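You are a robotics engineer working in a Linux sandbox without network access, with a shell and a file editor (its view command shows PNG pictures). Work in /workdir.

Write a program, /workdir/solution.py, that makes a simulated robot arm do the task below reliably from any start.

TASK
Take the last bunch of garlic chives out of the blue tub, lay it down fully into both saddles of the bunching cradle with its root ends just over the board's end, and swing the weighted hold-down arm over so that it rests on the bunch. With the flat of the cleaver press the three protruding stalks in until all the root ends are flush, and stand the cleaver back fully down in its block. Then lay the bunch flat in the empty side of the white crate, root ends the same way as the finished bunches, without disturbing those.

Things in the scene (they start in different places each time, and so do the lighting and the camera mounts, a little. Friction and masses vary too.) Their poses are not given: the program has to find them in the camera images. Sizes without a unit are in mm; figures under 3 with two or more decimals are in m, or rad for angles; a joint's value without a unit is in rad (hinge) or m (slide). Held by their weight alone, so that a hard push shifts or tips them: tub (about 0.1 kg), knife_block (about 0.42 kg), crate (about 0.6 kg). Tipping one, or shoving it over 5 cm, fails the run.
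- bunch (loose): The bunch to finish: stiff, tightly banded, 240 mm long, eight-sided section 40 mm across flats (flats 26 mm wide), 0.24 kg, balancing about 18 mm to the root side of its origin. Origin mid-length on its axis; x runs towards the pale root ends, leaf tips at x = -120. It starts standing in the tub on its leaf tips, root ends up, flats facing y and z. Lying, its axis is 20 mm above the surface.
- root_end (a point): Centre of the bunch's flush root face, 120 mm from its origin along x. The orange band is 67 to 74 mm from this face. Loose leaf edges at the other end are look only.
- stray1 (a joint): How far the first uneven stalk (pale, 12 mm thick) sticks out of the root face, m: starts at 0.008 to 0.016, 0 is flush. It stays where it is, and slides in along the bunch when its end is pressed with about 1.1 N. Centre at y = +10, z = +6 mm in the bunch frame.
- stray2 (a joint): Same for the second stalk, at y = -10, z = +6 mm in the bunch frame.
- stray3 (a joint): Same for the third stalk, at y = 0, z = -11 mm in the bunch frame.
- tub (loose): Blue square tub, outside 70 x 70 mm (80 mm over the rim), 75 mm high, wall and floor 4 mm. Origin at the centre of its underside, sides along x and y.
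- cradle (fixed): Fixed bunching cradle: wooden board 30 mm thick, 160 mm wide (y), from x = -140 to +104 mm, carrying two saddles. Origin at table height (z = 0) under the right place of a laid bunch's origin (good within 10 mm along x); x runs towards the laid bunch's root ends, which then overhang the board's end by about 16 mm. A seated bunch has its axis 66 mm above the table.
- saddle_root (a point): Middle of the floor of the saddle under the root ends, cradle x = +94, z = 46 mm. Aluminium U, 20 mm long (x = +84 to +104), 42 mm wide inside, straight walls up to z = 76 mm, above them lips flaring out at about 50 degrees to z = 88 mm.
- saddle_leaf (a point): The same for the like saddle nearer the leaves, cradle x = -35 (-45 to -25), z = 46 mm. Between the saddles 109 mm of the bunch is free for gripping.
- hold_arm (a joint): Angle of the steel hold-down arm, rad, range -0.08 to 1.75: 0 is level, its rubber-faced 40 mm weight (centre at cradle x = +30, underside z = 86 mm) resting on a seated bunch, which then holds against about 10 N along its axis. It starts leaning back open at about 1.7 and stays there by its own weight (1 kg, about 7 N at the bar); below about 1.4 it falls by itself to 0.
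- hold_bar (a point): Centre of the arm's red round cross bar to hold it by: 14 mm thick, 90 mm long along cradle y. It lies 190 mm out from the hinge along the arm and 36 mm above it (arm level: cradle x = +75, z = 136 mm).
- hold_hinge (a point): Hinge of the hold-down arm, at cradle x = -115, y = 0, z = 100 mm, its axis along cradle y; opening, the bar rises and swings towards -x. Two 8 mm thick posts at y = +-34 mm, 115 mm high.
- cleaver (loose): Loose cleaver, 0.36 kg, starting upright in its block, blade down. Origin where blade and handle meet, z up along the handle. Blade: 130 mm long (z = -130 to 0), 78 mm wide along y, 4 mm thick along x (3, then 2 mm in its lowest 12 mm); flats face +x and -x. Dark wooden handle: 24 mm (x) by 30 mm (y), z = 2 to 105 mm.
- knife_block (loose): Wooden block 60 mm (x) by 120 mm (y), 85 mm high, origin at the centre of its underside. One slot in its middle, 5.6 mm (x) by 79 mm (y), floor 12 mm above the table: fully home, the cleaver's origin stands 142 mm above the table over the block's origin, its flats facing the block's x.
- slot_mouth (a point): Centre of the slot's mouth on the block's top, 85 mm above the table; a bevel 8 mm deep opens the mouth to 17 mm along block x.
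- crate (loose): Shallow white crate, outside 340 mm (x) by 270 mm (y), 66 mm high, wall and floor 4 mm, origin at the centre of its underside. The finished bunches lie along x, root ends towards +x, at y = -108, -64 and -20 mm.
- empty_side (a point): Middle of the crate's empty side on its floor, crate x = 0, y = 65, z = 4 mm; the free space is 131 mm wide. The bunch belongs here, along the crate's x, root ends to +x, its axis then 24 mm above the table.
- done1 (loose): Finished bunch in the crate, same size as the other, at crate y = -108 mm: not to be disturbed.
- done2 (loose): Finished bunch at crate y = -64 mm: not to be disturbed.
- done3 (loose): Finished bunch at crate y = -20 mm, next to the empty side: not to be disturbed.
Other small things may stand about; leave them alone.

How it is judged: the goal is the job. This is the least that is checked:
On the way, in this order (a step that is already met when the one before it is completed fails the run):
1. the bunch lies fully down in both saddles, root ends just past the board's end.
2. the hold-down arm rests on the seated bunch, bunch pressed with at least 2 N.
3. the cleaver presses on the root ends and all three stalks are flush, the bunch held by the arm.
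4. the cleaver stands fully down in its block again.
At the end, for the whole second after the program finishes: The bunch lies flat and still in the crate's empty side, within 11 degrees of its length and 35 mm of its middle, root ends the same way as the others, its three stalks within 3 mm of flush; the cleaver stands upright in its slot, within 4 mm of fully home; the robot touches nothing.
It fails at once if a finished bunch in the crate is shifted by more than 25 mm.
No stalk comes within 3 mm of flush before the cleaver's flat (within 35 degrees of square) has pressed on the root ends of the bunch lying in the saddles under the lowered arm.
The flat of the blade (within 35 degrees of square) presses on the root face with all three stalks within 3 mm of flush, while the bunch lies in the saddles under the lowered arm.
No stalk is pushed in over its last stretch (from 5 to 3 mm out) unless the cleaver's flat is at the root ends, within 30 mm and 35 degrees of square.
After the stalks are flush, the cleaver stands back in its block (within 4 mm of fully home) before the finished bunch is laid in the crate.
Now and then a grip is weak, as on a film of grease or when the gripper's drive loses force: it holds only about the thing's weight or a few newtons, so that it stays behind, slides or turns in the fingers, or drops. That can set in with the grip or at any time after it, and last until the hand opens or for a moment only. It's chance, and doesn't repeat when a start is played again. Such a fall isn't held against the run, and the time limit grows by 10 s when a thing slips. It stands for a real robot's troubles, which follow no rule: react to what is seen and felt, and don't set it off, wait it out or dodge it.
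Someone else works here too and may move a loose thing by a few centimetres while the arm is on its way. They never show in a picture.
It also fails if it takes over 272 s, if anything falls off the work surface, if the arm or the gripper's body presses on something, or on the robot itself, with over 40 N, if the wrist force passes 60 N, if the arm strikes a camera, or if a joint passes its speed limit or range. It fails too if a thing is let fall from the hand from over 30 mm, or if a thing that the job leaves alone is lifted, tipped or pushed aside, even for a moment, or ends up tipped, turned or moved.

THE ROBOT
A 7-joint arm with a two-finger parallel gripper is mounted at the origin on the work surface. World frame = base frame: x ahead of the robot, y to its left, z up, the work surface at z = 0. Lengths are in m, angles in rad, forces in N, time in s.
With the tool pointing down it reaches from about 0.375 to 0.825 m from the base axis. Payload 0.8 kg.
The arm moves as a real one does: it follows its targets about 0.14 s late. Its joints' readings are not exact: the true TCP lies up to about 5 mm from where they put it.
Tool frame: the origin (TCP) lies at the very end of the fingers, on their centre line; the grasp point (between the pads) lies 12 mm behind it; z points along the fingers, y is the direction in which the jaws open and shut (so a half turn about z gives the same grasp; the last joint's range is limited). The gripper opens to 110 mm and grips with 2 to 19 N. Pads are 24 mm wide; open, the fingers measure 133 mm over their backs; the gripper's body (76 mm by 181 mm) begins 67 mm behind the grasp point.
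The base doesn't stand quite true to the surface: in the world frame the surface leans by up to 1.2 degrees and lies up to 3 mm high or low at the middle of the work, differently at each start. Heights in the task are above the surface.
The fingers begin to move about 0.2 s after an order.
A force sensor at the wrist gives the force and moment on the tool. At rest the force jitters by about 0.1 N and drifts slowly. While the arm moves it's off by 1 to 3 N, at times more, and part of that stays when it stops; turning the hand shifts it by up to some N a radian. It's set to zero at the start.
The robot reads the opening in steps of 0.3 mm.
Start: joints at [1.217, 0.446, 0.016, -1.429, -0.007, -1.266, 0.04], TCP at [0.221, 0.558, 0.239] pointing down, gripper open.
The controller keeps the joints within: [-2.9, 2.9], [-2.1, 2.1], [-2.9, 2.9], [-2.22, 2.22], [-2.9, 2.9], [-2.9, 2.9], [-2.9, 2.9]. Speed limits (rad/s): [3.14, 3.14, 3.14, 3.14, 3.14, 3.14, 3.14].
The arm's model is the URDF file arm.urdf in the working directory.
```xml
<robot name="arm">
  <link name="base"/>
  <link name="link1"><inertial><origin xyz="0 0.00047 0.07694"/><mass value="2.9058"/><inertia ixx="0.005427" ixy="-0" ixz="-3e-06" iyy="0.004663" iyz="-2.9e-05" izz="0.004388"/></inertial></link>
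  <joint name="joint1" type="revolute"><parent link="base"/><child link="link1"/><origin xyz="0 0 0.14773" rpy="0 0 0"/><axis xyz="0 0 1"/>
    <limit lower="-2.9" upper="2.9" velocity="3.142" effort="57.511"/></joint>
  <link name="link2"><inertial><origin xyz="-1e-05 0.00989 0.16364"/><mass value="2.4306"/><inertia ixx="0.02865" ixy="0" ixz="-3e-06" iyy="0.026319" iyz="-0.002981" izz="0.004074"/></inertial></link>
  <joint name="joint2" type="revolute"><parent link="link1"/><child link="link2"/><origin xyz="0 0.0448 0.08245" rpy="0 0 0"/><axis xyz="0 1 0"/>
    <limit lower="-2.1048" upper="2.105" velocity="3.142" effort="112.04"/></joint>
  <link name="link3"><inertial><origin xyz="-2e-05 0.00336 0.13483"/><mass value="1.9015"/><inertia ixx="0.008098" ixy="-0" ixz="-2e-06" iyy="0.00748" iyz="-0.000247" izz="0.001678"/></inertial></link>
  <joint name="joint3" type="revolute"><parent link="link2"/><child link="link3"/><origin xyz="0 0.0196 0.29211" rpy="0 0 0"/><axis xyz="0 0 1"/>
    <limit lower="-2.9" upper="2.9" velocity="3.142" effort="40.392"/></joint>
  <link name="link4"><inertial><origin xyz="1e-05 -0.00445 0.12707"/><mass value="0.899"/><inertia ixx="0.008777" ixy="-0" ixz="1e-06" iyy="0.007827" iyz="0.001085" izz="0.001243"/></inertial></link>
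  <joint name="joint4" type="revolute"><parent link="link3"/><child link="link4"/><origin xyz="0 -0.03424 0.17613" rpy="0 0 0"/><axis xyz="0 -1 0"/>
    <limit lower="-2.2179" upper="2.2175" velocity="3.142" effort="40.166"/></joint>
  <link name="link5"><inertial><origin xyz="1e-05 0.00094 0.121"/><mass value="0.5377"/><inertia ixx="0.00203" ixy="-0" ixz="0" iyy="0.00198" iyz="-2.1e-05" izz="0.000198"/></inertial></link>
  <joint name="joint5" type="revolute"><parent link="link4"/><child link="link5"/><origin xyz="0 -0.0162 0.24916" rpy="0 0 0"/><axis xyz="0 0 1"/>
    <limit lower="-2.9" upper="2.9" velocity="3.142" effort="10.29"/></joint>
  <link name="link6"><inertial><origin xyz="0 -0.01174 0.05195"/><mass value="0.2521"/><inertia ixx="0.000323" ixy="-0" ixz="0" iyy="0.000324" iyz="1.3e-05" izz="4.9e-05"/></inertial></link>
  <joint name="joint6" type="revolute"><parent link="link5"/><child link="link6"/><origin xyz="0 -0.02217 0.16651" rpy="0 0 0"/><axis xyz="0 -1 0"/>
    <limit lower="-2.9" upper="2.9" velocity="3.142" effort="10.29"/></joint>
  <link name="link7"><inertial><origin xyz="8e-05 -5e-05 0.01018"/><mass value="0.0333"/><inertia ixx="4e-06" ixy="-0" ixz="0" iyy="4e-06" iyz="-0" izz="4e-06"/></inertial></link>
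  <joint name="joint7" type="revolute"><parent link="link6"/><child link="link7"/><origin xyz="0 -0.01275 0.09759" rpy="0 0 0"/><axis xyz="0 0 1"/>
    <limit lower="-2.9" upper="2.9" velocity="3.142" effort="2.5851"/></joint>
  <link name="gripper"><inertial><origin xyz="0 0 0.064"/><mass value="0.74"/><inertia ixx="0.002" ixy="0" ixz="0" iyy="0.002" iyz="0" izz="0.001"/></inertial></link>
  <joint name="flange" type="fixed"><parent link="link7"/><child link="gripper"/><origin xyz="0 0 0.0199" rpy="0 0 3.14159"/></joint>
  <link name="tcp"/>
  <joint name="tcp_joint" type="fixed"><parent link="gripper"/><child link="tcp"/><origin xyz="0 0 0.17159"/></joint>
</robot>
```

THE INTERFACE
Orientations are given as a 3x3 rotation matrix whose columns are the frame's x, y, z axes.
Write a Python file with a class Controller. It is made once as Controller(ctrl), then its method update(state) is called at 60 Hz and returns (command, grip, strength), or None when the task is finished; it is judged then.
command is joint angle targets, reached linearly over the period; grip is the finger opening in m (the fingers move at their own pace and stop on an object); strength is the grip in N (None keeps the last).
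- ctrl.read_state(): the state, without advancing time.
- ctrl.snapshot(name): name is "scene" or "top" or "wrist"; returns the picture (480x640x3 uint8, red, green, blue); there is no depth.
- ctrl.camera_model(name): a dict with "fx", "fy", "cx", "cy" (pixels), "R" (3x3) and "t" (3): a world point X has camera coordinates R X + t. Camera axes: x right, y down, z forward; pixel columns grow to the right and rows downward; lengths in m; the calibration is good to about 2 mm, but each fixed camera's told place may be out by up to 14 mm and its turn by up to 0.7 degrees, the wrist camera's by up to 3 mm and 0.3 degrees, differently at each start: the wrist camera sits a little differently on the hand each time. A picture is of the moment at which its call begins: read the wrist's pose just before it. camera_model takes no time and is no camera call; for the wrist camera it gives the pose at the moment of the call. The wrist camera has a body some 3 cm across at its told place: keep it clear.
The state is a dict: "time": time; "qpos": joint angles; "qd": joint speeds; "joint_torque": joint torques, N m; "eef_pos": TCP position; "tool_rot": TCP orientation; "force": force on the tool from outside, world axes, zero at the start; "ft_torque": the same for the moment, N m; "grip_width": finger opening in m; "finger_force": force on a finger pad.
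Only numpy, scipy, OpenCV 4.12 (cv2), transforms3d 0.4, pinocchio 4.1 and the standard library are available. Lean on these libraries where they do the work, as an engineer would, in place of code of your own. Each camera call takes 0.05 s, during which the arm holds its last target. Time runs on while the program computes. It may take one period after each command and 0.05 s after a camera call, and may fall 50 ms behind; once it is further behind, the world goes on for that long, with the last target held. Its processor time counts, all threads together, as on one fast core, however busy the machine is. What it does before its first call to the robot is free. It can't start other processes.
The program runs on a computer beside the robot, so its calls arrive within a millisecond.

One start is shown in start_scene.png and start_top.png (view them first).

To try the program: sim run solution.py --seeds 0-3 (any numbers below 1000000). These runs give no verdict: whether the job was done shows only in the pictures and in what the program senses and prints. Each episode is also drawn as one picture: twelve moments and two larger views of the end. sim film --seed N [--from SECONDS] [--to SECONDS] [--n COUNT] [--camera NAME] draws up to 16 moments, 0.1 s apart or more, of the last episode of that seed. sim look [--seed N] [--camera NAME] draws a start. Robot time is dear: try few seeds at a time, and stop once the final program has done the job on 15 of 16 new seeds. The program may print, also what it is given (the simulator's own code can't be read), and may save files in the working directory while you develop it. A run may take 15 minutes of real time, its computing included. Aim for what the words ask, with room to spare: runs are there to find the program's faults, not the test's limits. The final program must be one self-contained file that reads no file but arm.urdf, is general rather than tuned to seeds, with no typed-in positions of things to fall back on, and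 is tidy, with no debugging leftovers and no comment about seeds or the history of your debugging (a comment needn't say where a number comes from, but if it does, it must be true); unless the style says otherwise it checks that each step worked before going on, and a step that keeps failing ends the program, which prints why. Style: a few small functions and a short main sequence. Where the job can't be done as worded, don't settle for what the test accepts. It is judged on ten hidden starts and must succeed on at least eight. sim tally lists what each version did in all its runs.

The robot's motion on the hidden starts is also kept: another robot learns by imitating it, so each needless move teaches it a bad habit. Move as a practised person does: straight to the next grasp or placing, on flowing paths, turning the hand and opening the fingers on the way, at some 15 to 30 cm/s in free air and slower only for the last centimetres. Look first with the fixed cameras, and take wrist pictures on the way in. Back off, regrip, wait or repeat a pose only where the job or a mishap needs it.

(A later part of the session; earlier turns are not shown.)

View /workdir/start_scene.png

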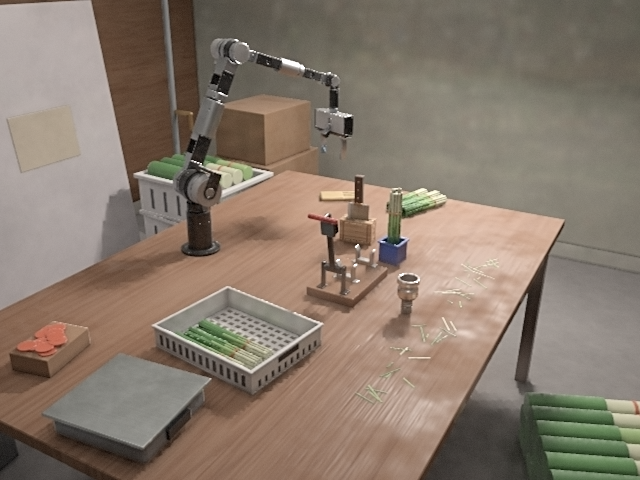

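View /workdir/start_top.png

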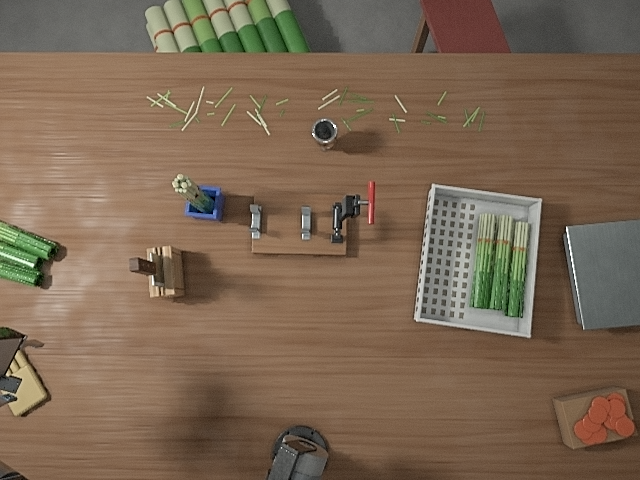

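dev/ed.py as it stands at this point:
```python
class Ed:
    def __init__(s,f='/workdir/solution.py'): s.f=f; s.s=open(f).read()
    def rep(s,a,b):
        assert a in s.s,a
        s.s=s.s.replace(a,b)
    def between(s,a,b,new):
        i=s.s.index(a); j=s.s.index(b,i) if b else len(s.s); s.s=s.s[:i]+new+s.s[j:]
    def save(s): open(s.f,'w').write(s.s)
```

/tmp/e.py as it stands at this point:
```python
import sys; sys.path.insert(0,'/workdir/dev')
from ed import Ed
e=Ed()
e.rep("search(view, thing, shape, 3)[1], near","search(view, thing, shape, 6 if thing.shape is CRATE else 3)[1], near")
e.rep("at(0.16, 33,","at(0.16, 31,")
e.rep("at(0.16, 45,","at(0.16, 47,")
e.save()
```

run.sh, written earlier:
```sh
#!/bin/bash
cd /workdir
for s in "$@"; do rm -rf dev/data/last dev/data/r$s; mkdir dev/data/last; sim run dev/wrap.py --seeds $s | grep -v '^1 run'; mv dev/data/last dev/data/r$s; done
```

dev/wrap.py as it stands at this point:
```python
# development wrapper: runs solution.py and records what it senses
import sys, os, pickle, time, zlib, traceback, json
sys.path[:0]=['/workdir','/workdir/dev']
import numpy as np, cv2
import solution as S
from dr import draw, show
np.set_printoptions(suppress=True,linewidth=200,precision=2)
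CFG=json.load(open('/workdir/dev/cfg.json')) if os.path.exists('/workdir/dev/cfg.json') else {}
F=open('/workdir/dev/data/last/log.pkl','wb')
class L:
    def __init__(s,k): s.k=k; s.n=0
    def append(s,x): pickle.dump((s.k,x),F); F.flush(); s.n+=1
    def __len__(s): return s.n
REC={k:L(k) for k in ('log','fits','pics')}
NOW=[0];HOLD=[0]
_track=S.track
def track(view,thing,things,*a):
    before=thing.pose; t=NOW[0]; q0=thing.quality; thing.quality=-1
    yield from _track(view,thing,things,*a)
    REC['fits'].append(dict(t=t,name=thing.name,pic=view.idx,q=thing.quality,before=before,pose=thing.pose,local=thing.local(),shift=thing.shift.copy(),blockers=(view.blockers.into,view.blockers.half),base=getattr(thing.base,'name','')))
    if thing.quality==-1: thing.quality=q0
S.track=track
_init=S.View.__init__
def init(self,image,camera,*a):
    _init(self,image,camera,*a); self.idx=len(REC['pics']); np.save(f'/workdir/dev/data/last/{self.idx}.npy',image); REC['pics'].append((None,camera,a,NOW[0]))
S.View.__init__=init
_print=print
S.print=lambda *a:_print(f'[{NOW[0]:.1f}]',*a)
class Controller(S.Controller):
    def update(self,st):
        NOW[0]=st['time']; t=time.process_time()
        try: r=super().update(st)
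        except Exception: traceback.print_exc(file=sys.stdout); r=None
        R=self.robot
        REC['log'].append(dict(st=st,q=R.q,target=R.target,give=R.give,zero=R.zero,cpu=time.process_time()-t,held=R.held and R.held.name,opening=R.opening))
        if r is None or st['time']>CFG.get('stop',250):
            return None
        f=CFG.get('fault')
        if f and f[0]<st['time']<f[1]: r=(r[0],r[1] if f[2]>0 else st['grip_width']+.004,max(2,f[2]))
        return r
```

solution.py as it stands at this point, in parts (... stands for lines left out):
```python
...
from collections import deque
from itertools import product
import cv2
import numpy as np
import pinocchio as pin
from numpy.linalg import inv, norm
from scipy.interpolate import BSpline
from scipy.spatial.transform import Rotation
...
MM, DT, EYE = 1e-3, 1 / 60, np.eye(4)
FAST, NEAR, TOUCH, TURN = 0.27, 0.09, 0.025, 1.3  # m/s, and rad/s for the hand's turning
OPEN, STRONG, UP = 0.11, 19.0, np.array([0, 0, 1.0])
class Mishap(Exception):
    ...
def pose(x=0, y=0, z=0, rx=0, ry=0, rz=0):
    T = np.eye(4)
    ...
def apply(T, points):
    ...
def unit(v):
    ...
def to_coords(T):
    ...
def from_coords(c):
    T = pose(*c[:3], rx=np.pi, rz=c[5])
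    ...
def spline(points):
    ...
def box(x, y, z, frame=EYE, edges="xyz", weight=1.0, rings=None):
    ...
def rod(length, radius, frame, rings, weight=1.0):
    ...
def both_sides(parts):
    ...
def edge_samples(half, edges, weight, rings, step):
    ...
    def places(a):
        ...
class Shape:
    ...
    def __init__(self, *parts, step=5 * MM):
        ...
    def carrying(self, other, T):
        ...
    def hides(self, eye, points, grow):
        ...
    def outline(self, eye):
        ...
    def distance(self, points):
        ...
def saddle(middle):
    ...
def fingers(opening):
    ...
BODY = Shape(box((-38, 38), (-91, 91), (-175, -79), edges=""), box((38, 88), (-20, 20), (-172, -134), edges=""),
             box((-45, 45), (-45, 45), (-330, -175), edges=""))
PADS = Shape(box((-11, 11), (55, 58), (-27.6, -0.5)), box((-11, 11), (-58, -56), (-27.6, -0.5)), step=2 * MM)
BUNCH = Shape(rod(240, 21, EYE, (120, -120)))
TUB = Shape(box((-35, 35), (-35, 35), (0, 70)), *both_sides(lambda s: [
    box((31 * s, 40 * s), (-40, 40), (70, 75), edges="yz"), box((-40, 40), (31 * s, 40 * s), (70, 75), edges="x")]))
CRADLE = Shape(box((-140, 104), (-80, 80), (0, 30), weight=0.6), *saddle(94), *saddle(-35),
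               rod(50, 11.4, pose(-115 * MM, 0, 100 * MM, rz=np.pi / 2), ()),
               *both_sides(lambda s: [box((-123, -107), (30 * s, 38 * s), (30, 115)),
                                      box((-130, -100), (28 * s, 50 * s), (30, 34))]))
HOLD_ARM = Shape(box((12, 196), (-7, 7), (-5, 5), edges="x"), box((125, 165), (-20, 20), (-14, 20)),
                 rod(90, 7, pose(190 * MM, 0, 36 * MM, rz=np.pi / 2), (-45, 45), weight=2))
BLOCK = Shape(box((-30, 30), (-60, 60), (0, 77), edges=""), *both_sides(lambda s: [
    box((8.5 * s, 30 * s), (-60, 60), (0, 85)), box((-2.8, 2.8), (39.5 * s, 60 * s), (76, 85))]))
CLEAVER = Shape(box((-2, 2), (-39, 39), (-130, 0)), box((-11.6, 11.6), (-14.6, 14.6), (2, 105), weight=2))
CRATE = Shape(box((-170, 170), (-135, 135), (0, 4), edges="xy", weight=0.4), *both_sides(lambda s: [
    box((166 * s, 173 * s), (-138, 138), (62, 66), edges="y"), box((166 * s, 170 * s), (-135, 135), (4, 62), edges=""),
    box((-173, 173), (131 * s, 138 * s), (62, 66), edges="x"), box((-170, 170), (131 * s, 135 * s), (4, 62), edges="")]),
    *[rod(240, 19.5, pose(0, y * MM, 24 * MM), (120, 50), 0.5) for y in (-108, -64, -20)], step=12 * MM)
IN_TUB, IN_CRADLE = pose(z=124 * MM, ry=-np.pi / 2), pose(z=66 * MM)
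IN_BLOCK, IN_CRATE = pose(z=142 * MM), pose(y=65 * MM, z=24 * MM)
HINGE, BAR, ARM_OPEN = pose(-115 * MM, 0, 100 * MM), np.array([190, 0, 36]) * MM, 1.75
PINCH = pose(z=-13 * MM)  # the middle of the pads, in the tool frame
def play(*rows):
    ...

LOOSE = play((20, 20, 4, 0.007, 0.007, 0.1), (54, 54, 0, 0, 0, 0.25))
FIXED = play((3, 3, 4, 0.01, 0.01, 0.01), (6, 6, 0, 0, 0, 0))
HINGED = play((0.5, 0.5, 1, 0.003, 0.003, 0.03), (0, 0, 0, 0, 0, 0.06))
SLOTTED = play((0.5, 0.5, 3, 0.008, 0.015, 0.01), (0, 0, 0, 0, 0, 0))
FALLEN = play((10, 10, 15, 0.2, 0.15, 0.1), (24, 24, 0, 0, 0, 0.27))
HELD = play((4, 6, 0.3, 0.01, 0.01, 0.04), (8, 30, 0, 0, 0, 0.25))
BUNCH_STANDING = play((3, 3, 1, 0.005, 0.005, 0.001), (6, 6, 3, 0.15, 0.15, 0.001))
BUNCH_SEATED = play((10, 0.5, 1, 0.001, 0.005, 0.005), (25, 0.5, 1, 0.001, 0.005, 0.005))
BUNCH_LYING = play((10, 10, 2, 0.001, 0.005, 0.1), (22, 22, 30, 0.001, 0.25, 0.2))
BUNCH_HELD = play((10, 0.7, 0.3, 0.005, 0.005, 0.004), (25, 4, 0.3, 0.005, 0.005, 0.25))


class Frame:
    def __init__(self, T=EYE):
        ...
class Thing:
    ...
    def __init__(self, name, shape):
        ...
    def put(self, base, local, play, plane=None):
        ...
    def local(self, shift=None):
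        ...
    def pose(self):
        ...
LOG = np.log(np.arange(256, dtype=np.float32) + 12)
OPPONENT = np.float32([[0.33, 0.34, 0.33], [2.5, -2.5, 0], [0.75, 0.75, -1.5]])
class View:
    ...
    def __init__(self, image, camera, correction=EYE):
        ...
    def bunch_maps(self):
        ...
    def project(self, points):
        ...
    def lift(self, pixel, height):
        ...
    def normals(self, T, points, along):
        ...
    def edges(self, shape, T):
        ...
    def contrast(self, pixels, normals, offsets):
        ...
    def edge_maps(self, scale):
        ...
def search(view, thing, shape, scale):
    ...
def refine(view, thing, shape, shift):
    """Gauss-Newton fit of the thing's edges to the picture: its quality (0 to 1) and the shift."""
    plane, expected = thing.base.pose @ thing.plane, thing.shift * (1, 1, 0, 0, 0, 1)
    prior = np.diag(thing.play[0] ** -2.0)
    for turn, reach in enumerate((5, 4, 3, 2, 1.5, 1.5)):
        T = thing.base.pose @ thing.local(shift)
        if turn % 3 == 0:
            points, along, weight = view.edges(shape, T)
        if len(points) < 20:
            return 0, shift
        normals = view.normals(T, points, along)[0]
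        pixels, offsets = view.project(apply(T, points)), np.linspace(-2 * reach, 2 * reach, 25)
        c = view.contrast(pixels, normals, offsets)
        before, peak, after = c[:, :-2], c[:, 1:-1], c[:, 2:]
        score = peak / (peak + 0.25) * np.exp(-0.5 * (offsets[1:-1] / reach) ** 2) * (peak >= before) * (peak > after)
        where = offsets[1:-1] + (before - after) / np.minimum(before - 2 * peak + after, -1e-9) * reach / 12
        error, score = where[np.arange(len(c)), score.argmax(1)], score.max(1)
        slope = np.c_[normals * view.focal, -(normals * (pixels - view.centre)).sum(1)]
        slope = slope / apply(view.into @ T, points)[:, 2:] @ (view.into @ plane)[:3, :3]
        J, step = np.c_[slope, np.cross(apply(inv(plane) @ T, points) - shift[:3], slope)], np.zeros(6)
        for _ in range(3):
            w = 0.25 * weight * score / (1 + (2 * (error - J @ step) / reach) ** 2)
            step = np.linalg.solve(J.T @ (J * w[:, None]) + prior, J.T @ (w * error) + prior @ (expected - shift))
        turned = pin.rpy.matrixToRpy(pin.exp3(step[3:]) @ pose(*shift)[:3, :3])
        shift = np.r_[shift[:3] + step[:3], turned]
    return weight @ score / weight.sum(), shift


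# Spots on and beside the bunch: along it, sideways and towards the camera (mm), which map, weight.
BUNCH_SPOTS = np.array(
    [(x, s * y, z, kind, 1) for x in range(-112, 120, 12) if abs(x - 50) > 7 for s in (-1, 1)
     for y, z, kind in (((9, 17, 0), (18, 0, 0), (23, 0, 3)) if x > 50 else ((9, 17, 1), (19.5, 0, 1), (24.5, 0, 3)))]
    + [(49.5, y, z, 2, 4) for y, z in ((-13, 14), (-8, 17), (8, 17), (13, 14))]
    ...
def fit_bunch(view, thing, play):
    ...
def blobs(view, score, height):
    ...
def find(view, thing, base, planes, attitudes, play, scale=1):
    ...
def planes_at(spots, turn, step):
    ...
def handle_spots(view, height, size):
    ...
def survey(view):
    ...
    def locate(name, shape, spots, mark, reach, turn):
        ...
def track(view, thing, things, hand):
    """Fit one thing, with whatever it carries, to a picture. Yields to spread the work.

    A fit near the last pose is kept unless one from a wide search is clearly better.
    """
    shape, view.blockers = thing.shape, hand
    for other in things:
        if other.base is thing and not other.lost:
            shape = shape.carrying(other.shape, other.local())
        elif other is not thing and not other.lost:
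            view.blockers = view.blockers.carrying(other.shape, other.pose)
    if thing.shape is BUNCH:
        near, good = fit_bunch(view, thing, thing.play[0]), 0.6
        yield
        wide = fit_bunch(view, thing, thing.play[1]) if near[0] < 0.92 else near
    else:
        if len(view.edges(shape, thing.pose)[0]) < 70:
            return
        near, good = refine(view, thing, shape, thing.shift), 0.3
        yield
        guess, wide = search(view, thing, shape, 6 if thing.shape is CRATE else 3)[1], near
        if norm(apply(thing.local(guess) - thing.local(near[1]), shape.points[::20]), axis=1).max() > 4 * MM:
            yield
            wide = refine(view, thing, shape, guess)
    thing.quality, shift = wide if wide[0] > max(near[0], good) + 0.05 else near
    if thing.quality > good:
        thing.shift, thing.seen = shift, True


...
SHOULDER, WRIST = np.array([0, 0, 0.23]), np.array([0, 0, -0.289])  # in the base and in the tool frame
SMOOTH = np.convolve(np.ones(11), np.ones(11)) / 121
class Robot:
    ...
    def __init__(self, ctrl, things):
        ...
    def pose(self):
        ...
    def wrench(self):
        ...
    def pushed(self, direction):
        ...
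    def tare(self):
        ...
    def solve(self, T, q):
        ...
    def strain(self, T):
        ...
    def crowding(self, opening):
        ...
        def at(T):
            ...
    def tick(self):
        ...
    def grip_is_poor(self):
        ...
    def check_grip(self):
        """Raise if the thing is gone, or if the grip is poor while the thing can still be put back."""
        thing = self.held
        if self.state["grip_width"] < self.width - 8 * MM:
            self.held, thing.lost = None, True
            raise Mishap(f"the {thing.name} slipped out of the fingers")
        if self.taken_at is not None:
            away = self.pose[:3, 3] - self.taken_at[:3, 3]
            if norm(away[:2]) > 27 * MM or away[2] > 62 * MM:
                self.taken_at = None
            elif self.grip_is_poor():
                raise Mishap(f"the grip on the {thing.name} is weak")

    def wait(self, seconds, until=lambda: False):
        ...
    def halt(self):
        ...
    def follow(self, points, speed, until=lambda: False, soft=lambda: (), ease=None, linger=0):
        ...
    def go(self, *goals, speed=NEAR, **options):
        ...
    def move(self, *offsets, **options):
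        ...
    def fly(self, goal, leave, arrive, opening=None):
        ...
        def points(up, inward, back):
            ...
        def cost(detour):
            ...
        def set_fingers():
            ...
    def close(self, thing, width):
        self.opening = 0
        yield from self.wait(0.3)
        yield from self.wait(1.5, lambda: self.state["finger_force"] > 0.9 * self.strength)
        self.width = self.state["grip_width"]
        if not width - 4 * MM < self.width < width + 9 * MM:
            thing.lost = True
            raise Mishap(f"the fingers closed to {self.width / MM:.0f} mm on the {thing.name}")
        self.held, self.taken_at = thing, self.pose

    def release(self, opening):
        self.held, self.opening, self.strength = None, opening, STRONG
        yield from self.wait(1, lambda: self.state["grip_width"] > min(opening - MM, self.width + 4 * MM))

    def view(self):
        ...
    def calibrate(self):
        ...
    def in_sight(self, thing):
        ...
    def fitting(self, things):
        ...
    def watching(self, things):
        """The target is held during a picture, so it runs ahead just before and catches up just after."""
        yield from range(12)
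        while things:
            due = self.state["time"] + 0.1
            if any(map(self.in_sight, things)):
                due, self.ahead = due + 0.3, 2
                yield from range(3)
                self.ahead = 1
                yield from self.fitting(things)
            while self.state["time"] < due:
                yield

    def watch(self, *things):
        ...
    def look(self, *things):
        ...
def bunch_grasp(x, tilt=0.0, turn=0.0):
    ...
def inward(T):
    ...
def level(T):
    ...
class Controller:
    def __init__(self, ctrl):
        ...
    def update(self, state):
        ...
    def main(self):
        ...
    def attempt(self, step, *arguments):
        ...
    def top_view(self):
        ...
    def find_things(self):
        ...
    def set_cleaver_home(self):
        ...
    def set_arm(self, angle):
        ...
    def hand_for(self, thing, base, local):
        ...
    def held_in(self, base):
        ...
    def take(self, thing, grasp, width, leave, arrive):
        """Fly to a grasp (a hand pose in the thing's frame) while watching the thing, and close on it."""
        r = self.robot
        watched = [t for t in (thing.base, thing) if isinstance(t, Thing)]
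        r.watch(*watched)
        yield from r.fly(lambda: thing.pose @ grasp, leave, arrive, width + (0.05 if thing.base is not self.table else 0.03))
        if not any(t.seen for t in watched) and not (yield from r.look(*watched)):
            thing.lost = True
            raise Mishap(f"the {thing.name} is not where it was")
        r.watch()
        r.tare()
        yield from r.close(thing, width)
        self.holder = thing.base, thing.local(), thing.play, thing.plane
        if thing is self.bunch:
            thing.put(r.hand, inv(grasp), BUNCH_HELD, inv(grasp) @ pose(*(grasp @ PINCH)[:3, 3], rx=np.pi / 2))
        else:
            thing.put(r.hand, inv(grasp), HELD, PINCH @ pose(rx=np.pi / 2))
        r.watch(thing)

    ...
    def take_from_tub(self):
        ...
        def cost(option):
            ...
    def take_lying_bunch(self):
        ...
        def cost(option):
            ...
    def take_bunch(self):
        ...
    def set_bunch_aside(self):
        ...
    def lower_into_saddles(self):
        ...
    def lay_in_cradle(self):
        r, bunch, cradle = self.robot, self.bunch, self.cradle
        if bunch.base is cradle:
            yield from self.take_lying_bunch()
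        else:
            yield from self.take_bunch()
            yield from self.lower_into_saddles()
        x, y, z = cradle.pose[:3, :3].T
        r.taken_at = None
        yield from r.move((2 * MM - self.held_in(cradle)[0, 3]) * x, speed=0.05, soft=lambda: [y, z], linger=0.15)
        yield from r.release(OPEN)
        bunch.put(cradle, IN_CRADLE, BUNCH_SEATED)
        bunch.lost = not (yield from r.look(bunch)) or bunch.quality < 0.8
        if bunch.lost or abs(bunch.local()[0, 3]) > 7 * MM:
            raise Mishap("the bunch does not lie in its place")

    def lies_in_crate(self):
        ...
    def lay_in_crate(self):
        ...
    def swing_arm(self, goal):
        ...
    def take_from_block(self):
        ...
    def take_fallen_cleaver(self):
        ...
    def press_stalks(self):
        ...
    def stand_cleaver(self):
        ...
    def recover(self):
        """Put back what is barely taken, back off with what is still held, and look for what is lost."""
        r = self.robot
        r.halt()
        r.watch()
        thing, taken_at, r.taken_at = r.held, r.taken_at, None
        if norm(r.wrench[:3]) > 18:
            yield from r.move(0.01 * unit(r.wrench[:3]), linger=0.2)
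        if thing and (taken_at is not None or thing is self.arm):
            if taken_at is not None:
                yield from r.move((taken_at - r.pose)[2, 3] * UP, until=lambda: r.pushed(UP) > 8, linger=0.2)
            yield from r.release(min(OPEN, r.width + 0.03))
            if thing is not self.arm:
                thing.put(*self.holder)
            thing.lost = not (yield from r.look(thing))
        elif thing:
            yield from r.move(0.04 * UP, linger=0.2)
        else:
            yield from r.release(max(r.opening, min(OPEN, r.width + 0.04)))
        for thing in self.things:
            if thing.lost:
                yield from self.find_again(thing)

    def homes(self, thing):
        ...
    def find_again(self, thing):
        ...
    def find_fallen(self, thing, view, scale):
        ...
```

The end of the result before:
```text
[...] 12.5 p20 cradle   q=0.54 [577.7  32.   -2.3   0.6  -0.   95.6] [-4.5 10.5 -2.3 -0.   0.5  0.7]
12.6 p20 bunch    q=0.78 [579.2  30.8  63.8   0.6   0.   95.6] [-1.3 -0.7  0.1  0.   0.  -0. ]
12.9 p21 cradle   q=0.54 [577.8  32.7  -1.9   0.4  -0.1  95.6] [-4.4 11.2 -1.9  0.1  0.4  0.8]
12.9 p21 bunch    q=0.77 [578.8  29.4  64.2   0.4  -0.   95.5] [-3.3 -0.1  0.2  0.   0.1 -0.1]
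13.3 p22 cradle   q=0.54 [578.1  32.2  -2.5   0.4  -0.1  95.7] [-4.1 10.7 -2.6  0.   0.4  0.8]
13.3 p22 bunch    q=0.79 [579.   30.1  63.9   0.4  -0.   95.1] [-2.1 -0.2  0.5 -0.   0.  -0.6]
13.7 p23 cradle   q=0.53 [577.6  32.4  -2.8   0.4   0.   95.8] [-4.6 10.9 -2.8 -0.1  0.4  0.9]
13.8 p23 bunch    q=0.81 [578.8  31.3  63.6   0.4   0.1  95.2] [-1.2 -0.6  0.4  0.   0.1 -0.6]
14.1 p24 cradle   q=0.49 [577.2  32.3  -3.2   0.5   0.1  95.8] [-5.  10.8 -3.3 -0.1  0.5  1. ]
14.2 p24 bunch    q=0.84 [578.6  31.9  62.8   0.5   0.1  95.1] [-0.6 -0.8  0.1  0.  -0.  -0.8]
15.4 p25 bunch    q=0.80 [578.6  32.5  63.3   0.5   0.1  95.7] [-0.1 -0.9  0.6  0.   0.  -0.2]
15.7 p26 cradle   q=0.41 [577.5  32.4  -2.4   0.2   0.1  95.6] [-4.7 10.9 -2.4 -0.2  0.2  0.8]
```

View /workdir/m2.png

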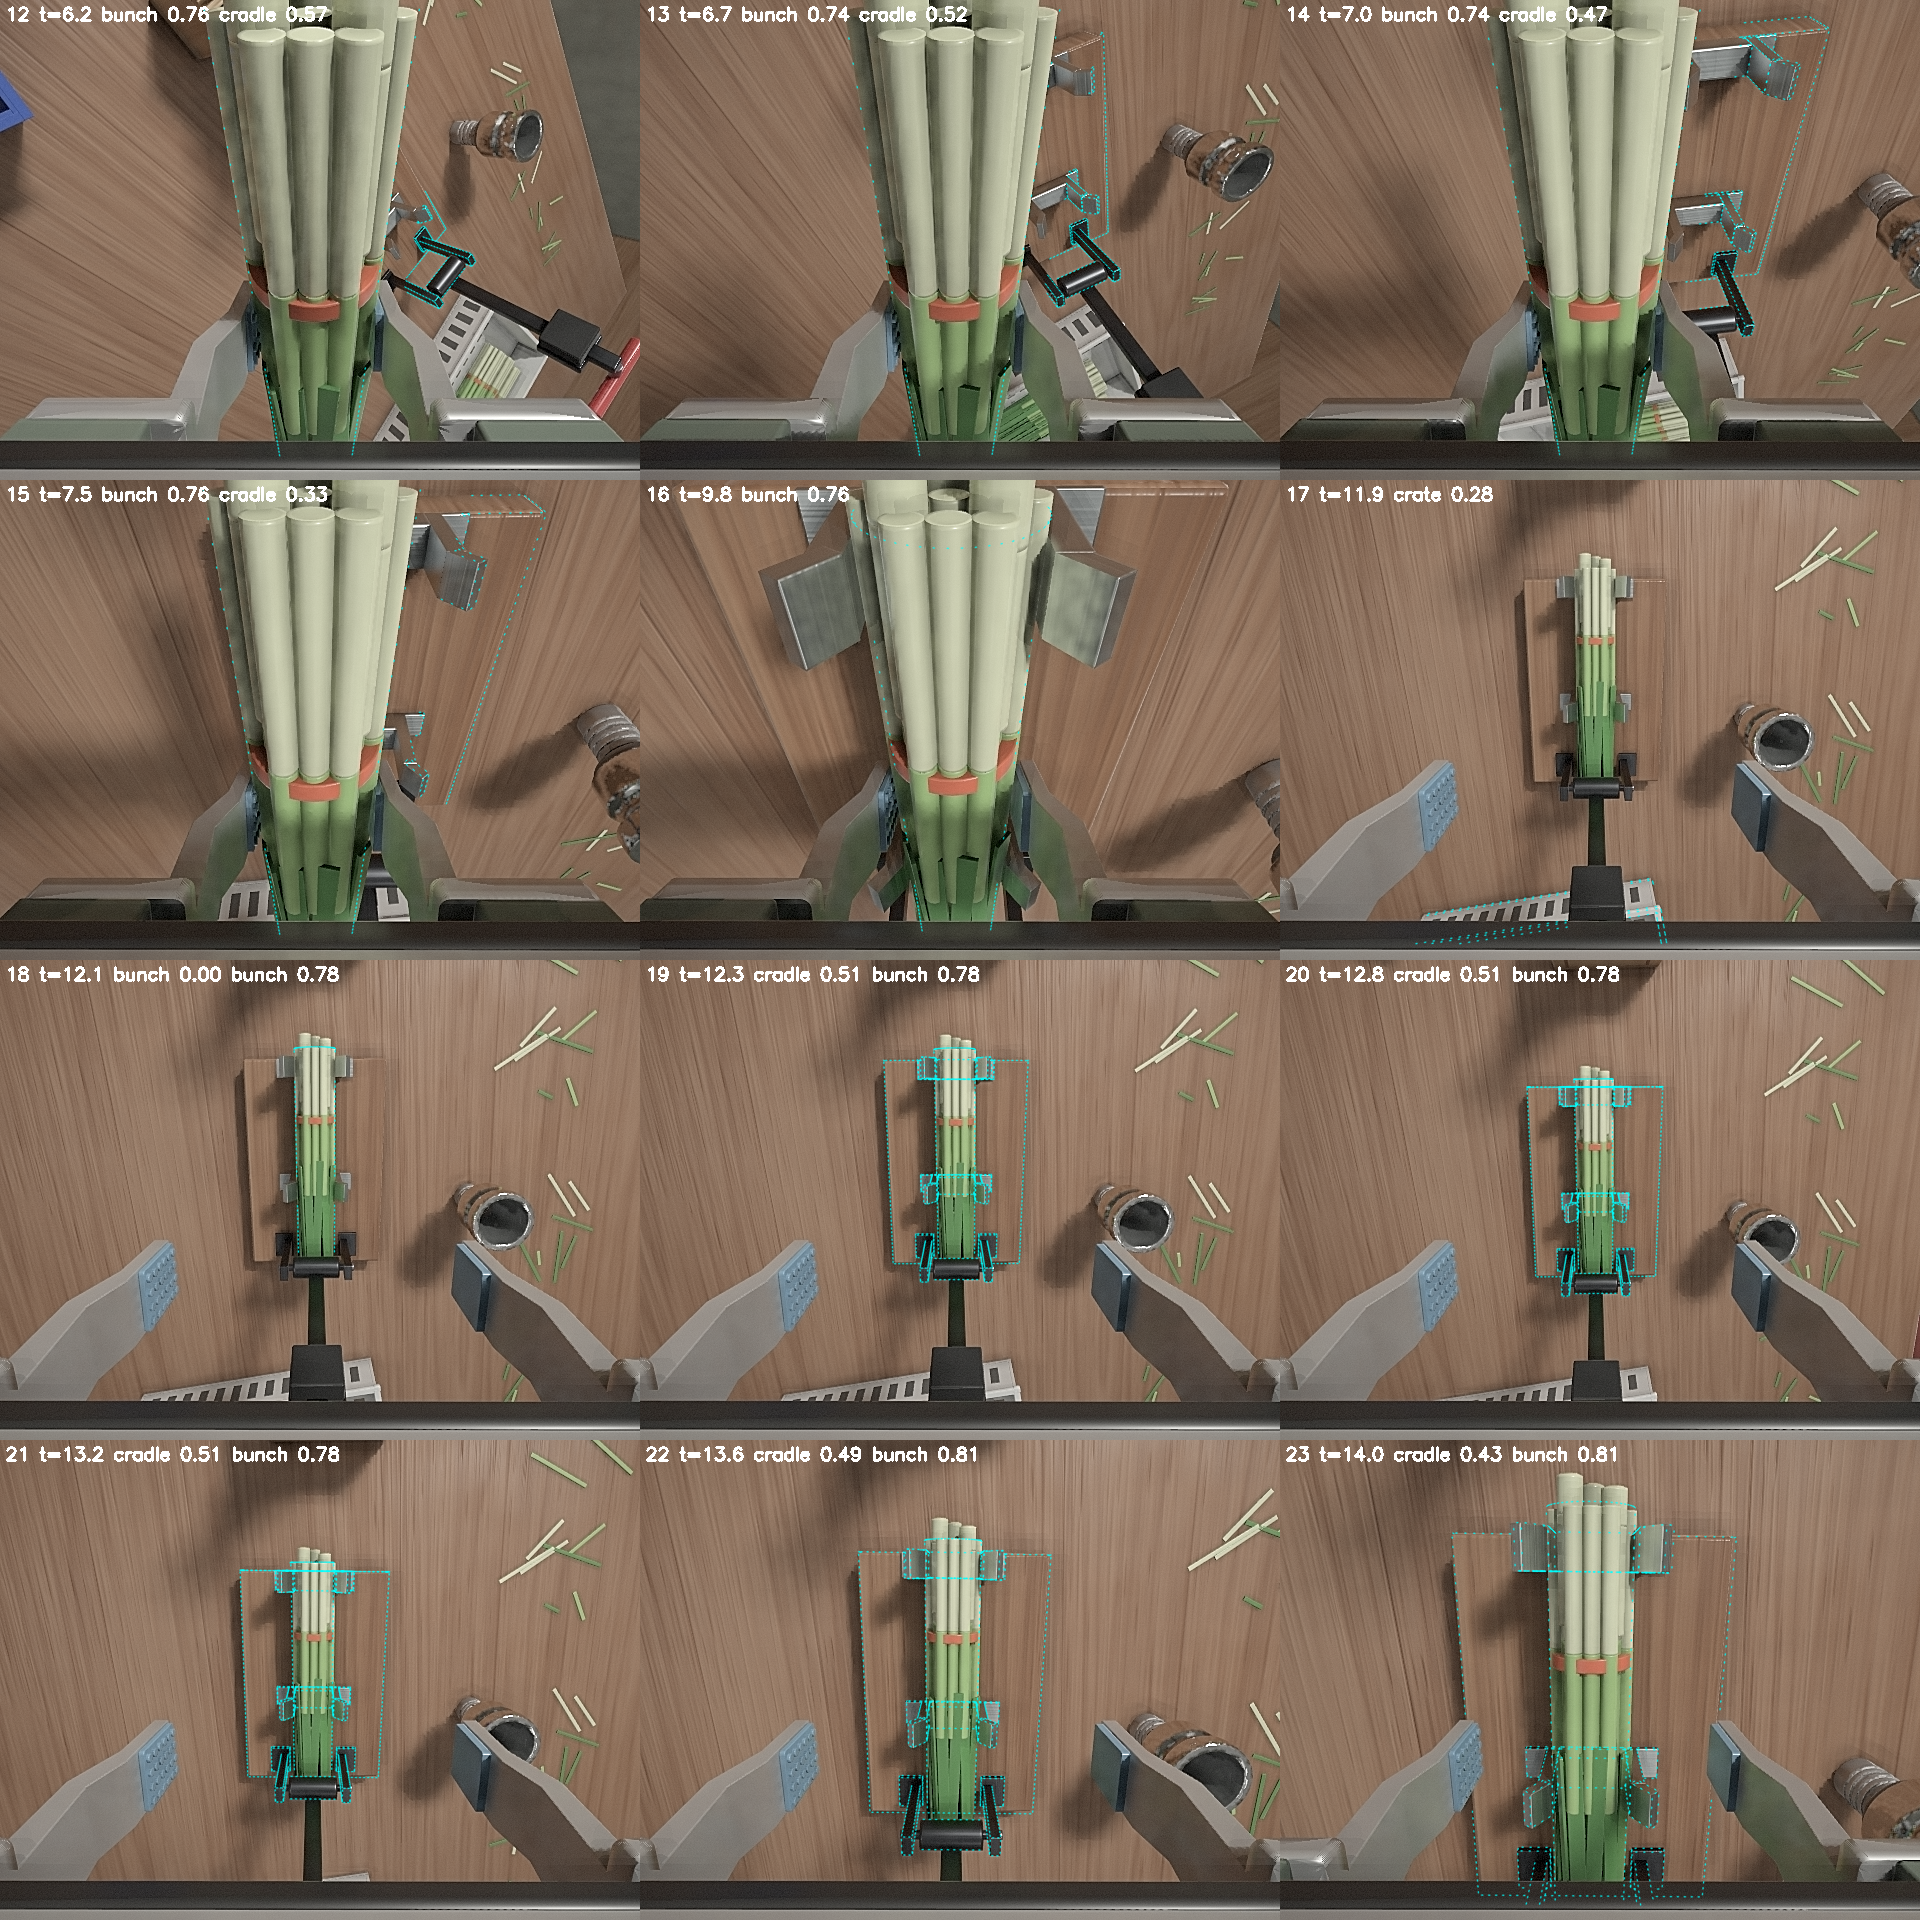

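```bash
cd /workdir && cat dev/load.py; cat > dev/t14.py <<'EOF'
import sys; sys.path[:0]=['.','dev']
import solution as S; from solution import *; from load import load
np.set_printoptions(suppress=True,linewidth=220,precision=1)
def spots(pi,po,gi,go,bw,r=20,ys=(-16,-12,-8,-4,0,4,8,12,16)):
    return np.array([(x, s * y, z, kind, 1) for x in range(-112, 120, 12) if abs(x - 50) > 7 for s in (-1, 1)
     for y, z, kind in (((9, 17, 0), (pi, 0, 0), (po, 0, 3)) if x > 50 else ((9, 17, 1), (gi, 0, 1), (go, 0, 3)))]
    + [(49.5, y, np.sqrt(r*r-y*y), 2, bw) for y in ys] + [(x, y, 0, 3, 1) for x in (-135, 142) for y in (-12, 0, 12)])
cases=[]
for s in (1,2,3,5,8):
    R=load(s); ph=[]
    for f in R['fits']:
        if f['name']=='bunch' and f['q']>0:
            im,cam,ar,t=R['pics'][f['pic']]; v=View(im,cam,*ar); v.blockers=Shape(); v.blockers.into,v.blockers.half=f['blockers']
            st=[l for l in R['log'] if l['st']['time']<=t+1e-6][-1]['st']; H=pin.SE3(st['tool_rot'],st['eef_pos']).homogeneous
            cases.append((s,f,v,H))
def run(label):
    print(label)
    for s in (1,2,3,5,8):
        out={}
        for _,f,v,H in [c for c in cases if c[0]==s]:
            t=Thing('b',BUNCH); base=f['pose']@inv(f['local'])
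            if f['base']=='tub':
                L=IN_TUB; t.put(Frame(base),L,BUNCH_STANDING); k='tub'
            elif f['base']=='cradle': t.put(Frame(base),IN_CRADLE,BUNCH_SEATED); k='seat%d'%(f['t']//5)
            elif f['base']=='crate': t.put(Frame(base),f['local'],BUNCH_LYING); k='crate'
            else:
                tilt=0 if f['t']>20 else min((.35,.48),key=lambda a:abs(np.sin(a)-abs(f['local'][2,0])))
                g=bunch_grasp(.018,tilt); t.put(Frame(base),inv(g),BUNCH_HELD,inv(g)@pose(*(g@PINCH)[:3,3],rx=np.pi/2)); k='held%d'%(f['t']>20)
            for _ in range(2): q,t.shift=fit_bunch(v,t,t.play[0])
            out.setdefault(k,[]).append((q*100,*t.shift[:2]*1000))
        print('  ',s,' '.join(f'{k} {np.mean(a,0)}±{np.std(a,0)[1]:.1f}' for k,a in out.items()))
if __name__=='__main__':
    run('old')
    for a in [(17,26,18.5,27,3),(16,26,17,27,4),(18,25,19,26,4),(17,26,18.5,27,4,21)]:
        S.BUNCH_SPOTS=spots(*a); run(a)
EOF
python3 dev/t14.py
```

```text
import pickle,numpy as np
def load(n):
    R={'log':[],'fits':[],'pics':[]}; f=open(f'/workdir/dev/data/r{n}/log.pkl','rb')
    while True:
        try: k,x=pickle.load(f)
        except Exception: return R
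        if k=='pics': x=(np.load(f'/workdir/dev/data/r{n}/{len(R[k])}.npy',mmap_mode='r'),*x[1:])
        R[k].append(x)
old
   1 tub [74.7 -0.1  0.3]±1.9 held0 [93.5  0.1  0.5]±0.5 seat1 [94.7  0.3 -0.2]±0.0 seat6 [92.5  2.5  0.3]±0.0 seat7 [83.   0.4  0.1]±1.5 held1 [95.8  0.2 -0.3]±0.2 crate [84.6  0.1 -0.1]±0.0
   2 tub [80.9 -0.3  1.4]±0.7 held0 [89.6 -1.1  0.7]±1.8 seat1 [94.8 -0.3  1.6]±0.0 seat6 [94.7  3.9  0.1]±0.0 seat7 [91.   2.6 -0.1]±0.8 held1 [97.4 -1.   0.1]±0.1 crate [89.7 -0.  -0. ]±0.0
   3 tub [74.8  0.9  4.2]±0.3 held0 [87.7 -1.   0.5]±0.9 seat1 [93.2  0.3 -0.5]±0.0 seat6 [91.3  1.3 -0.3]±0.9 held1 [96.6  0.2 -0.1]±0.2 crate [87.5  0.3 -0.1]±0.0
   5 tub [81.6  3.5 -4.5]±0.3 held0 [72.3  6.5 -0.1]±2.4 seat1 [ 75.9 -11.7   0.3]±0.0 seat2 [79.5 -7.8  0.6]±0.7 seat3 [77.3 -2.6  0.5]±0.0 seat7 [93.4  1.1  1.1]±1.4 seat8 [81.3 -3.7  1.1]±0.2 held1 [79.8  1.1 -0.1]±0.6 crate [80.5  0.3  0. ]±0.0
   8 tub [83.3  0.2 -3. ]±1.2 held0 [78.8  2.3  0.3]±1.9 seat1 [79.  -5.5  0.5]±0.0 seat2 [79.5 -1.4 -0.3]±0.6 seat3 [82.   0.6 -1.2]±0.0 seat7 [94.3  0.8 -0.1]±0.3 seat8 [81.7 -0.6 -0.4]±0.2 held1 [82.1  0.4  0.5]±0.4 crate [80.7  0.4 -0.1]±0.0
(17, 26, 18.5, 27, 3)
   1 tub [72.3  1.2  1. ]±0.9 held0 [85.7 -0.3 -0.3]±0.2 seat1 [86.5  0.1 -0.2]±0.0 seat6 [98.2  2.   0.2]±0.0 seat7 [83.7  0.5 -0. ]±1.5 held1 [86.2  0.6 -0. ]±0.1 crate [83.2  0.2 -0.2]±0.0
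   2 tub [79.   0.   1.4]±0.7 held0 [83.3 -2.  -0.3]±0.2 seat1 [87.5 -0.1  1.1]±0.0 seat6 [98.7  4.7  0.1]±0.0 seat7 [89.5  2.9 -0. ]±0.5 held1 [87.9 -0.8 -0.1]±0.1 crate [87.7  0.3  0. ]±0.0
   3 tub [71.8  1.1  4.9]±0.3 held0 [82.6 -0.5 -0.2]±0.5 seat1 [86.8 -0.2 -0.4]±0.0 seat6 [92.6  1.4 -0.1]±1.1 held1 [87.5  0.5 -0.1]±0.1 crate [85.3  0.4 -0.6]±0.0
   5 tub [81.4  2.9 -5. ]±0.4 held0 [77.1  1.6 -0.6]±0.3 seat1 [ 81.1 -10.5   0.3]±0.0 seat2 [82.2 -8.4  0.4]±0.7 seat3 [83.7 -3.5  0.2]±0.0 seat7 [97.8  1.4  0.5]±0.4 seat8 [85.4 -3.7  0.6]±0.0 held1 [83.1  1.3 -0.1]±0.6 crate [87.1  0.3 -0.2]±0.0
   8 tub [83.5  0.1 -3.5]±0.5 held0 [82.5  1.8 -0.4]±0.7 seat1 [84.6 -3.3  0.3]±0.0 seat2 [82.6 -1.1  0.1]±0.3 seat3 [86.   0.1 -0.5]±0.0 seat7 [98.5  2.8 -0.2]±0.6 seat8 [86.2 -0.2 -0.3]±0.1 held1 [86.2  0.5 -0.1]±0.2 crate [87.9  0.1  0.3]±0.0
(16, 26, 17, 27, 4)
   1 tub [71.1  1.3  1.1]±1.5 held0 [83.1 -0.4 -0.5]±0.2 seat1 [83.5 -0.1 -0.2]±0.0 seat6 [99.7  2.1  0.1]±0.0 seat7 [83.   1.1 -0.1]±0.9 held1 [84.1  0.7  0. ]±0.1 crate [81.4  0.1 -0.1]±0.0
   2 tub [76.  -0.6  2. ]±0.3 held0 [81.4 -2.  -0.4]±0.3 seat1 [85.   0.3  0.7]±0.0 seat6 [99.6  5.4  0.1]±0.0 seat7 [89.9  2.7  0.2]±0.9 held1 [85.6 -0.8 -0. ]±0.1 crate [85.1  0.4 -0. ]±0.0
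   3 tub [71.2  1.1  4.5]±0.5 held0 [81.  -0.8 -0.3]±0.4 seat1 [84.8 -0.8 -0.3]±0.0 seat6 [92.7  1.3 -0.2]±0.7 held1 [85.3  0.5 -0.1]±0.1 crate [82.6  0.5 -0.9]±0.0
   5 tub [81.1  2.5 -4.6]±0.5 held0 [75.3  1.7 -0.4]±0.1 seat1 [ 78.9 -10.5   0.3]±0.0 seat2 [80.2 -8.3  0.3]±0.7 seat3 [82.5 -3.6  0.2]±0.0 seat7 [99.5  1.2  0.5]±1.4 seat8 [83.5 -3.6  0.2]±0.0 held1 [81.2  1.3 -0. ]±0.7 crate [85.5  0.3 -0.1]±0.0
   8 tub [83.1 -0.1 -3.5]±0.7 held0 [80.2  1.9 -0.4]±0.7 seat1 [82.5 -3.1  0.3]±0.0 seat2 [80.3 -0.9 -0. ]±0.3 seat3 [83.3  0.1  0.3]±0.0 seat7 [99.6  2.2 -0.1]±0.2 seat8 [84.6 -0.2 -0.3]±0.1 held1 [83.9  0.6  0.1]±0.2 crate [85.6  0.1  0.2]±0.0
(18, 25, 19, 26, 4)
   1 tub [67.9  1.1  1.2]±0.9 held0 [83.7 -0.1 -0.3]±0.3 seat1 [84.1  0.1 -0.2]±0.0 seat6 [97.2  2.6  0.1]±0.0 seat7 [79.2  0.8 -0.2]±1.1 held1 [83.1  0.6 -0.2]±0.2 crate [79.8  0.2 -0.3]±0.0
   2 tub [74.5 -0.   1.6]±0.7 held0 [81.7 -1.9 -0.3]±0.2 seat1 [85.9 -0.4  1.3]±0.0 seat6 [98.2  4.1  0. ]±0.0 seat7 [86.7  2.8  0.2]±0.6 held1 [85.1 -0.9 -0.2]±0.1 crate [83.3  0.2  0.1]±0.0
   3 tub [68.5  0.5  4.8]±0.2 held0 [80.5 -0.4 -0. ]±0.4 seat1 [83.4 -0.7 -0.5]±0.0 seat6 [89.9  1.3 -0.3]±0.5 held1 [84.5  0.4 -0.2]±0.1 crate [80.9  0.4 -0.2]±0.0
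   5 tub [78.2  2.6 -5.4]±0.4 held0 [75.1  1.7 -0.4]±0.2 seat1 [ 78.9 -10.8   0.3]±0.0 seat2 [77.2 -8.3  0.4]±0.7 seat3 [79.9 -3.5  0.2]±0.0 seat7 [96.8  2.8  0.8]±0.1 seat8 [81.4 -3.6  0.8]±0.1 held1 [80.9  1.1 -0.4]±0.6 crate [83.8  0.  -0.2]±0.0
   8 tub [80.1  0.1 -4. ]±1.0 held0 [79.6  1.8 -0.4]±0.7 seat1 [81.9 -2.8  0.3]±0.0 seat2 [77.7 -0.9 -0.1]±0.3 seat3 [83.5 -0.1 -0.8]±0.0 seat7 [97.6  1.2  0. ]±0.1 seat8 [82.3 -0.2 -0.3]±0.1 held1 [83.3  0.5 -0.1]±0.2 crate [84.1  0.1  0.1]±0.0
(17, 26, 18.5, 27, 4, 21)
   1 tub [69.7  1.2  1.3]±0.6 held0 [83.7  1.6  0.1]±0.1 seat1 [82.8  1.4 -0.3]±0.0 seat6 [98.2  2.   0.2]±0.0 seat7 [81.2  0.5 -0.2]±1.5 held1 [83.7  0.9 -0.5]±0.1 crate [81.   0.3 -0.4]±0.0
   2 tub [76.9  0.4  1.9]±0.7 held0 [81.5 -0.1  0.1]±0.2 seat1 [84.4  1.5  0.9]±0.0 seat6 [98.7  4.7  0.1]±0.0 seat7 [88.1  2.9  0.1]±0.6 held1 [84.7 -0.3  0.2]±0.1 crate [84.4  0.4  0.1]±0.0
   3 tub [70.   0.8  5.8]±0.0 held0 [80.9  0.3 -0.7]±0.6 seat1 [84.3  1.9 -0.5]±0.0 seat6 [91.4  1.4 -0.1]±1.1 held1 [85.3  0.6 -1. ]±0.1 crate [82.1  0.6 -0.6]±0.0
   5 tub [79.1  2.6 -5.9]±0.6 held0 [74.7  3.1 -0.6]±0.6 seat1 [78.9 -9.1  0.2]±0.0 seat2 [78.9 -8.2  0.4]±0.7 seat3 [81.1 -3.1  0.4]±0.0 seat7 [97.8  1.4  0.5]±0.4 seat8 [82.5 -3.7  0.7]±0.1 held1 [81.8  1.6  0.1]±0.7 crate [85.1  0.4 -0.1]±0.0
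   8 tub [81.  -0.5 -4.5]±1.0 held0 [79.2  3.4 -0.4]±0.5 seat1 [80.7 -1.2  0.1]±0.0 seat2 [78.9 -0.8  0.2]±0.4 seat3 [83.8  0.4 -0.6]±0.0 seat7 [98.5  2.8 -0.2]±0.6 seat8 [83.8 -0.2 -0.3]±0.2 held1 [83.8  1.  -0. ]±0.1 crate [85.5  0.2  0.1]±0.0
```

```bash
cd /workdir && cat > /tmp/e.py <<'EOF'
import sys; sys.path.insert(0,'/workdir/dev')
from ed import Ed
e=Ed()
e.rep("(((9, 17, 0), (18, 0, 0), (23, 0, 3)) if x > 50 else ((9, 17, 1), (19.5, 0, 1), (24.5, 0, 3)))]","(((9, 17, 0), (17, 0, 0), (26, 0, 3)) if x > 50 else ((9, 17, 1), (18.5, 0, 1), (27, 0, 3)))]")
e.rep("[(49.5, y, z, 2, 4) for y, z in ((-13, 14), (-8, 17), (8, 17), (13, 14))]","[(49.5, y, np.sqrt(400 - y * y), 2, 3) for y in range(-16, 17, 4)]")
e.rep("if near[0] < 0.92 else near","if near[0] < 0.84 else near")
e.rep("or bunch.quality < 0.8","or bunch.quality < 0.72")
e.rep("BUNCH_STANDING = play((3, 3, 1,","BUNCH_STANDING = play((5, 5, 1,")
e.rep('''        yield from range(12)
        while things:
            due = self.state["time"] + 0.1
            if any(map(self.in_sight, things)):''','''        yield from range(6)
        while things:
            due, self.hand.pose = self.state["time"] + 0.03, self.pose
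            under_way = self.taken_at is None or norm((self.pose - self.taken_at)[:3, 3]) > 17 * MM
            if under_way and any(map(self.in_sight, things)):''')
e.rep("due, self.ahead = due + 0.3, 2","due, self.ahead = due + 0.35, 2")
e.rep('''        if not any(t.seen for t in watched) and not (yield from r.look(*watched)):
            thing.lost = True
            raise Mishap(f"the {thing.name} is not where it was")
        r.watch()
        r.tare()
''','''        aimed, seen, r.opening = thing.pose, any(t.seen for t in watched), 0
        thing.lost = not ((yield from r.look(*watched)) or seen)  # the fingers are slow enough for a last look
        if thing.lost or norm((thing.pose - aimed)[:3, 3]) > 9 * MM:
            raise Mishap(f"the {thing.name} is not where it was")
        r.tare()
''')
e.rep('''        self.opening = 0
        yield from self.wait(0.3)
        yield from self.wait(1.5, lambda''','''        self.opening = 0
        yield from self.wait(1.5, lambda''')
e.rep('''        self.held, self.opening, self.strength = None, opening, STRONG
''','''        self.held, self.taken_at, self.opening, self.strength = None, None, opening, STRONG
''')
e.rep('''            self.held, thing.lost = None, True
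''','''            self.held, self.taken_at, thing.lost = None, None, True
''')
e.rep('''            if taken_at is not None:
                yield from r.move((taken_at - r.pose)[2, 3] * UP, until=lambda: r.pushed(UP) > 8, linger=0.2)
''','''            if taken_at is not None:
                back = (taken_at - r.pose)[:3, 3] * (1 if thing is self.arm else UP)
                yield from r.move(back, until=lambda: r.pushed(UP) > 8, linger=0.2)
''')
e.rep("yield from r.release(max(r.opening, min(OPEN, r.width + 0.04)))","yield from r.release(max(r.opening, 0.08, min(OPEN, r.width + 0.04)))")
e.save()
w=Ed('/workdir/dev/wrap.py')
w.between("        f=CFG.get('fault')","        return r","""        if R.held and not self.was: self.n+=1; self.t0=st['time']; self.w0=st['grip_width']
        self.was=R.held; self.spoof=False
        for k,delay,dur,s,spoof in CFG.get('faults',()):
            if k==self.n and R.held and delay<st['time']-self.t0<delay+dur:
                if not self.on: S.print('FAULT',k,s); self.on=True
                r=(r[0],r[1] if s>0 else self.w0+.002,max(2,s)); self.spoof=spoof
        if not R.held: self.on=False
""")
w.rep("""    def update(self,st):
""","""    n=0; was=None; on=False; spoof=False
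    def update(self,st):
        if self.spoof: st=dict(st,finger_force=19.)
""")
w.save()
EOF
python3 /tmp/e.py; echo '{"faults":[[1,0.05,0.9,0,1],[3,0.05,9,2,0],[5,0.05,0.9,0,1],[8,0.05,9,2,0]]}' > dev/cfg.json; dev/run.sh 4
```

```text
seed 4: ran (46.11 s, 2.39 s of it while the program computed)
  peaks (forces smoothed over 0.04 s; joint_speed as a share of its limit): {'wrist_N': 27.08, 'joint_speed': 0.57}
  printed:
    [4.1] FAULT 1 0
    [4.6] lay_in_cradle: the grip on the bunch is weak
    [14.8] FAULT 3 2
    [14.8] swing_arm: the grip on the hold-down arm is weak
    [22.1] FAULT 5 0
    [23.3] press_stalks: the cleaver slipped out of the fingers
    [25.1] home 0 0.3998671769773462 [ 0.   -0.   -0.    0.01  0.   -0.  ]
    [25.1] fallen 0.46778498130843127 [ 0.6  -0.08  0.07]
    [28.4] press_stalks: the fingers closed to 48 mm on the cleaver
    [28.9] press_stalks: the hand met something hard
    [31.4] home 0 0 [0. 0. 0. 0. 0. 0.]
    [31.4] fallen 0.4725445040311073 [ 0.33 -0.25  0.09]
    [38.2] press_stalks: the fingers closed to 1 mm on the cleaver
    [40.7] home 0 0 [0. 0. 0. 0. 0. 0.]
    [40.7] fallen 0.4711766334896134 [ 0.6  -0.01  0.07]
    [44.7] press_stalks: the hand met something hard
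    [44.8] press_stalks: the cleaver slipped out of the fingers
    [44.8] Giving up: press_stalks keeps failing
seed 4 drawn, picture: /workdir/pics/film_39_4.png
```

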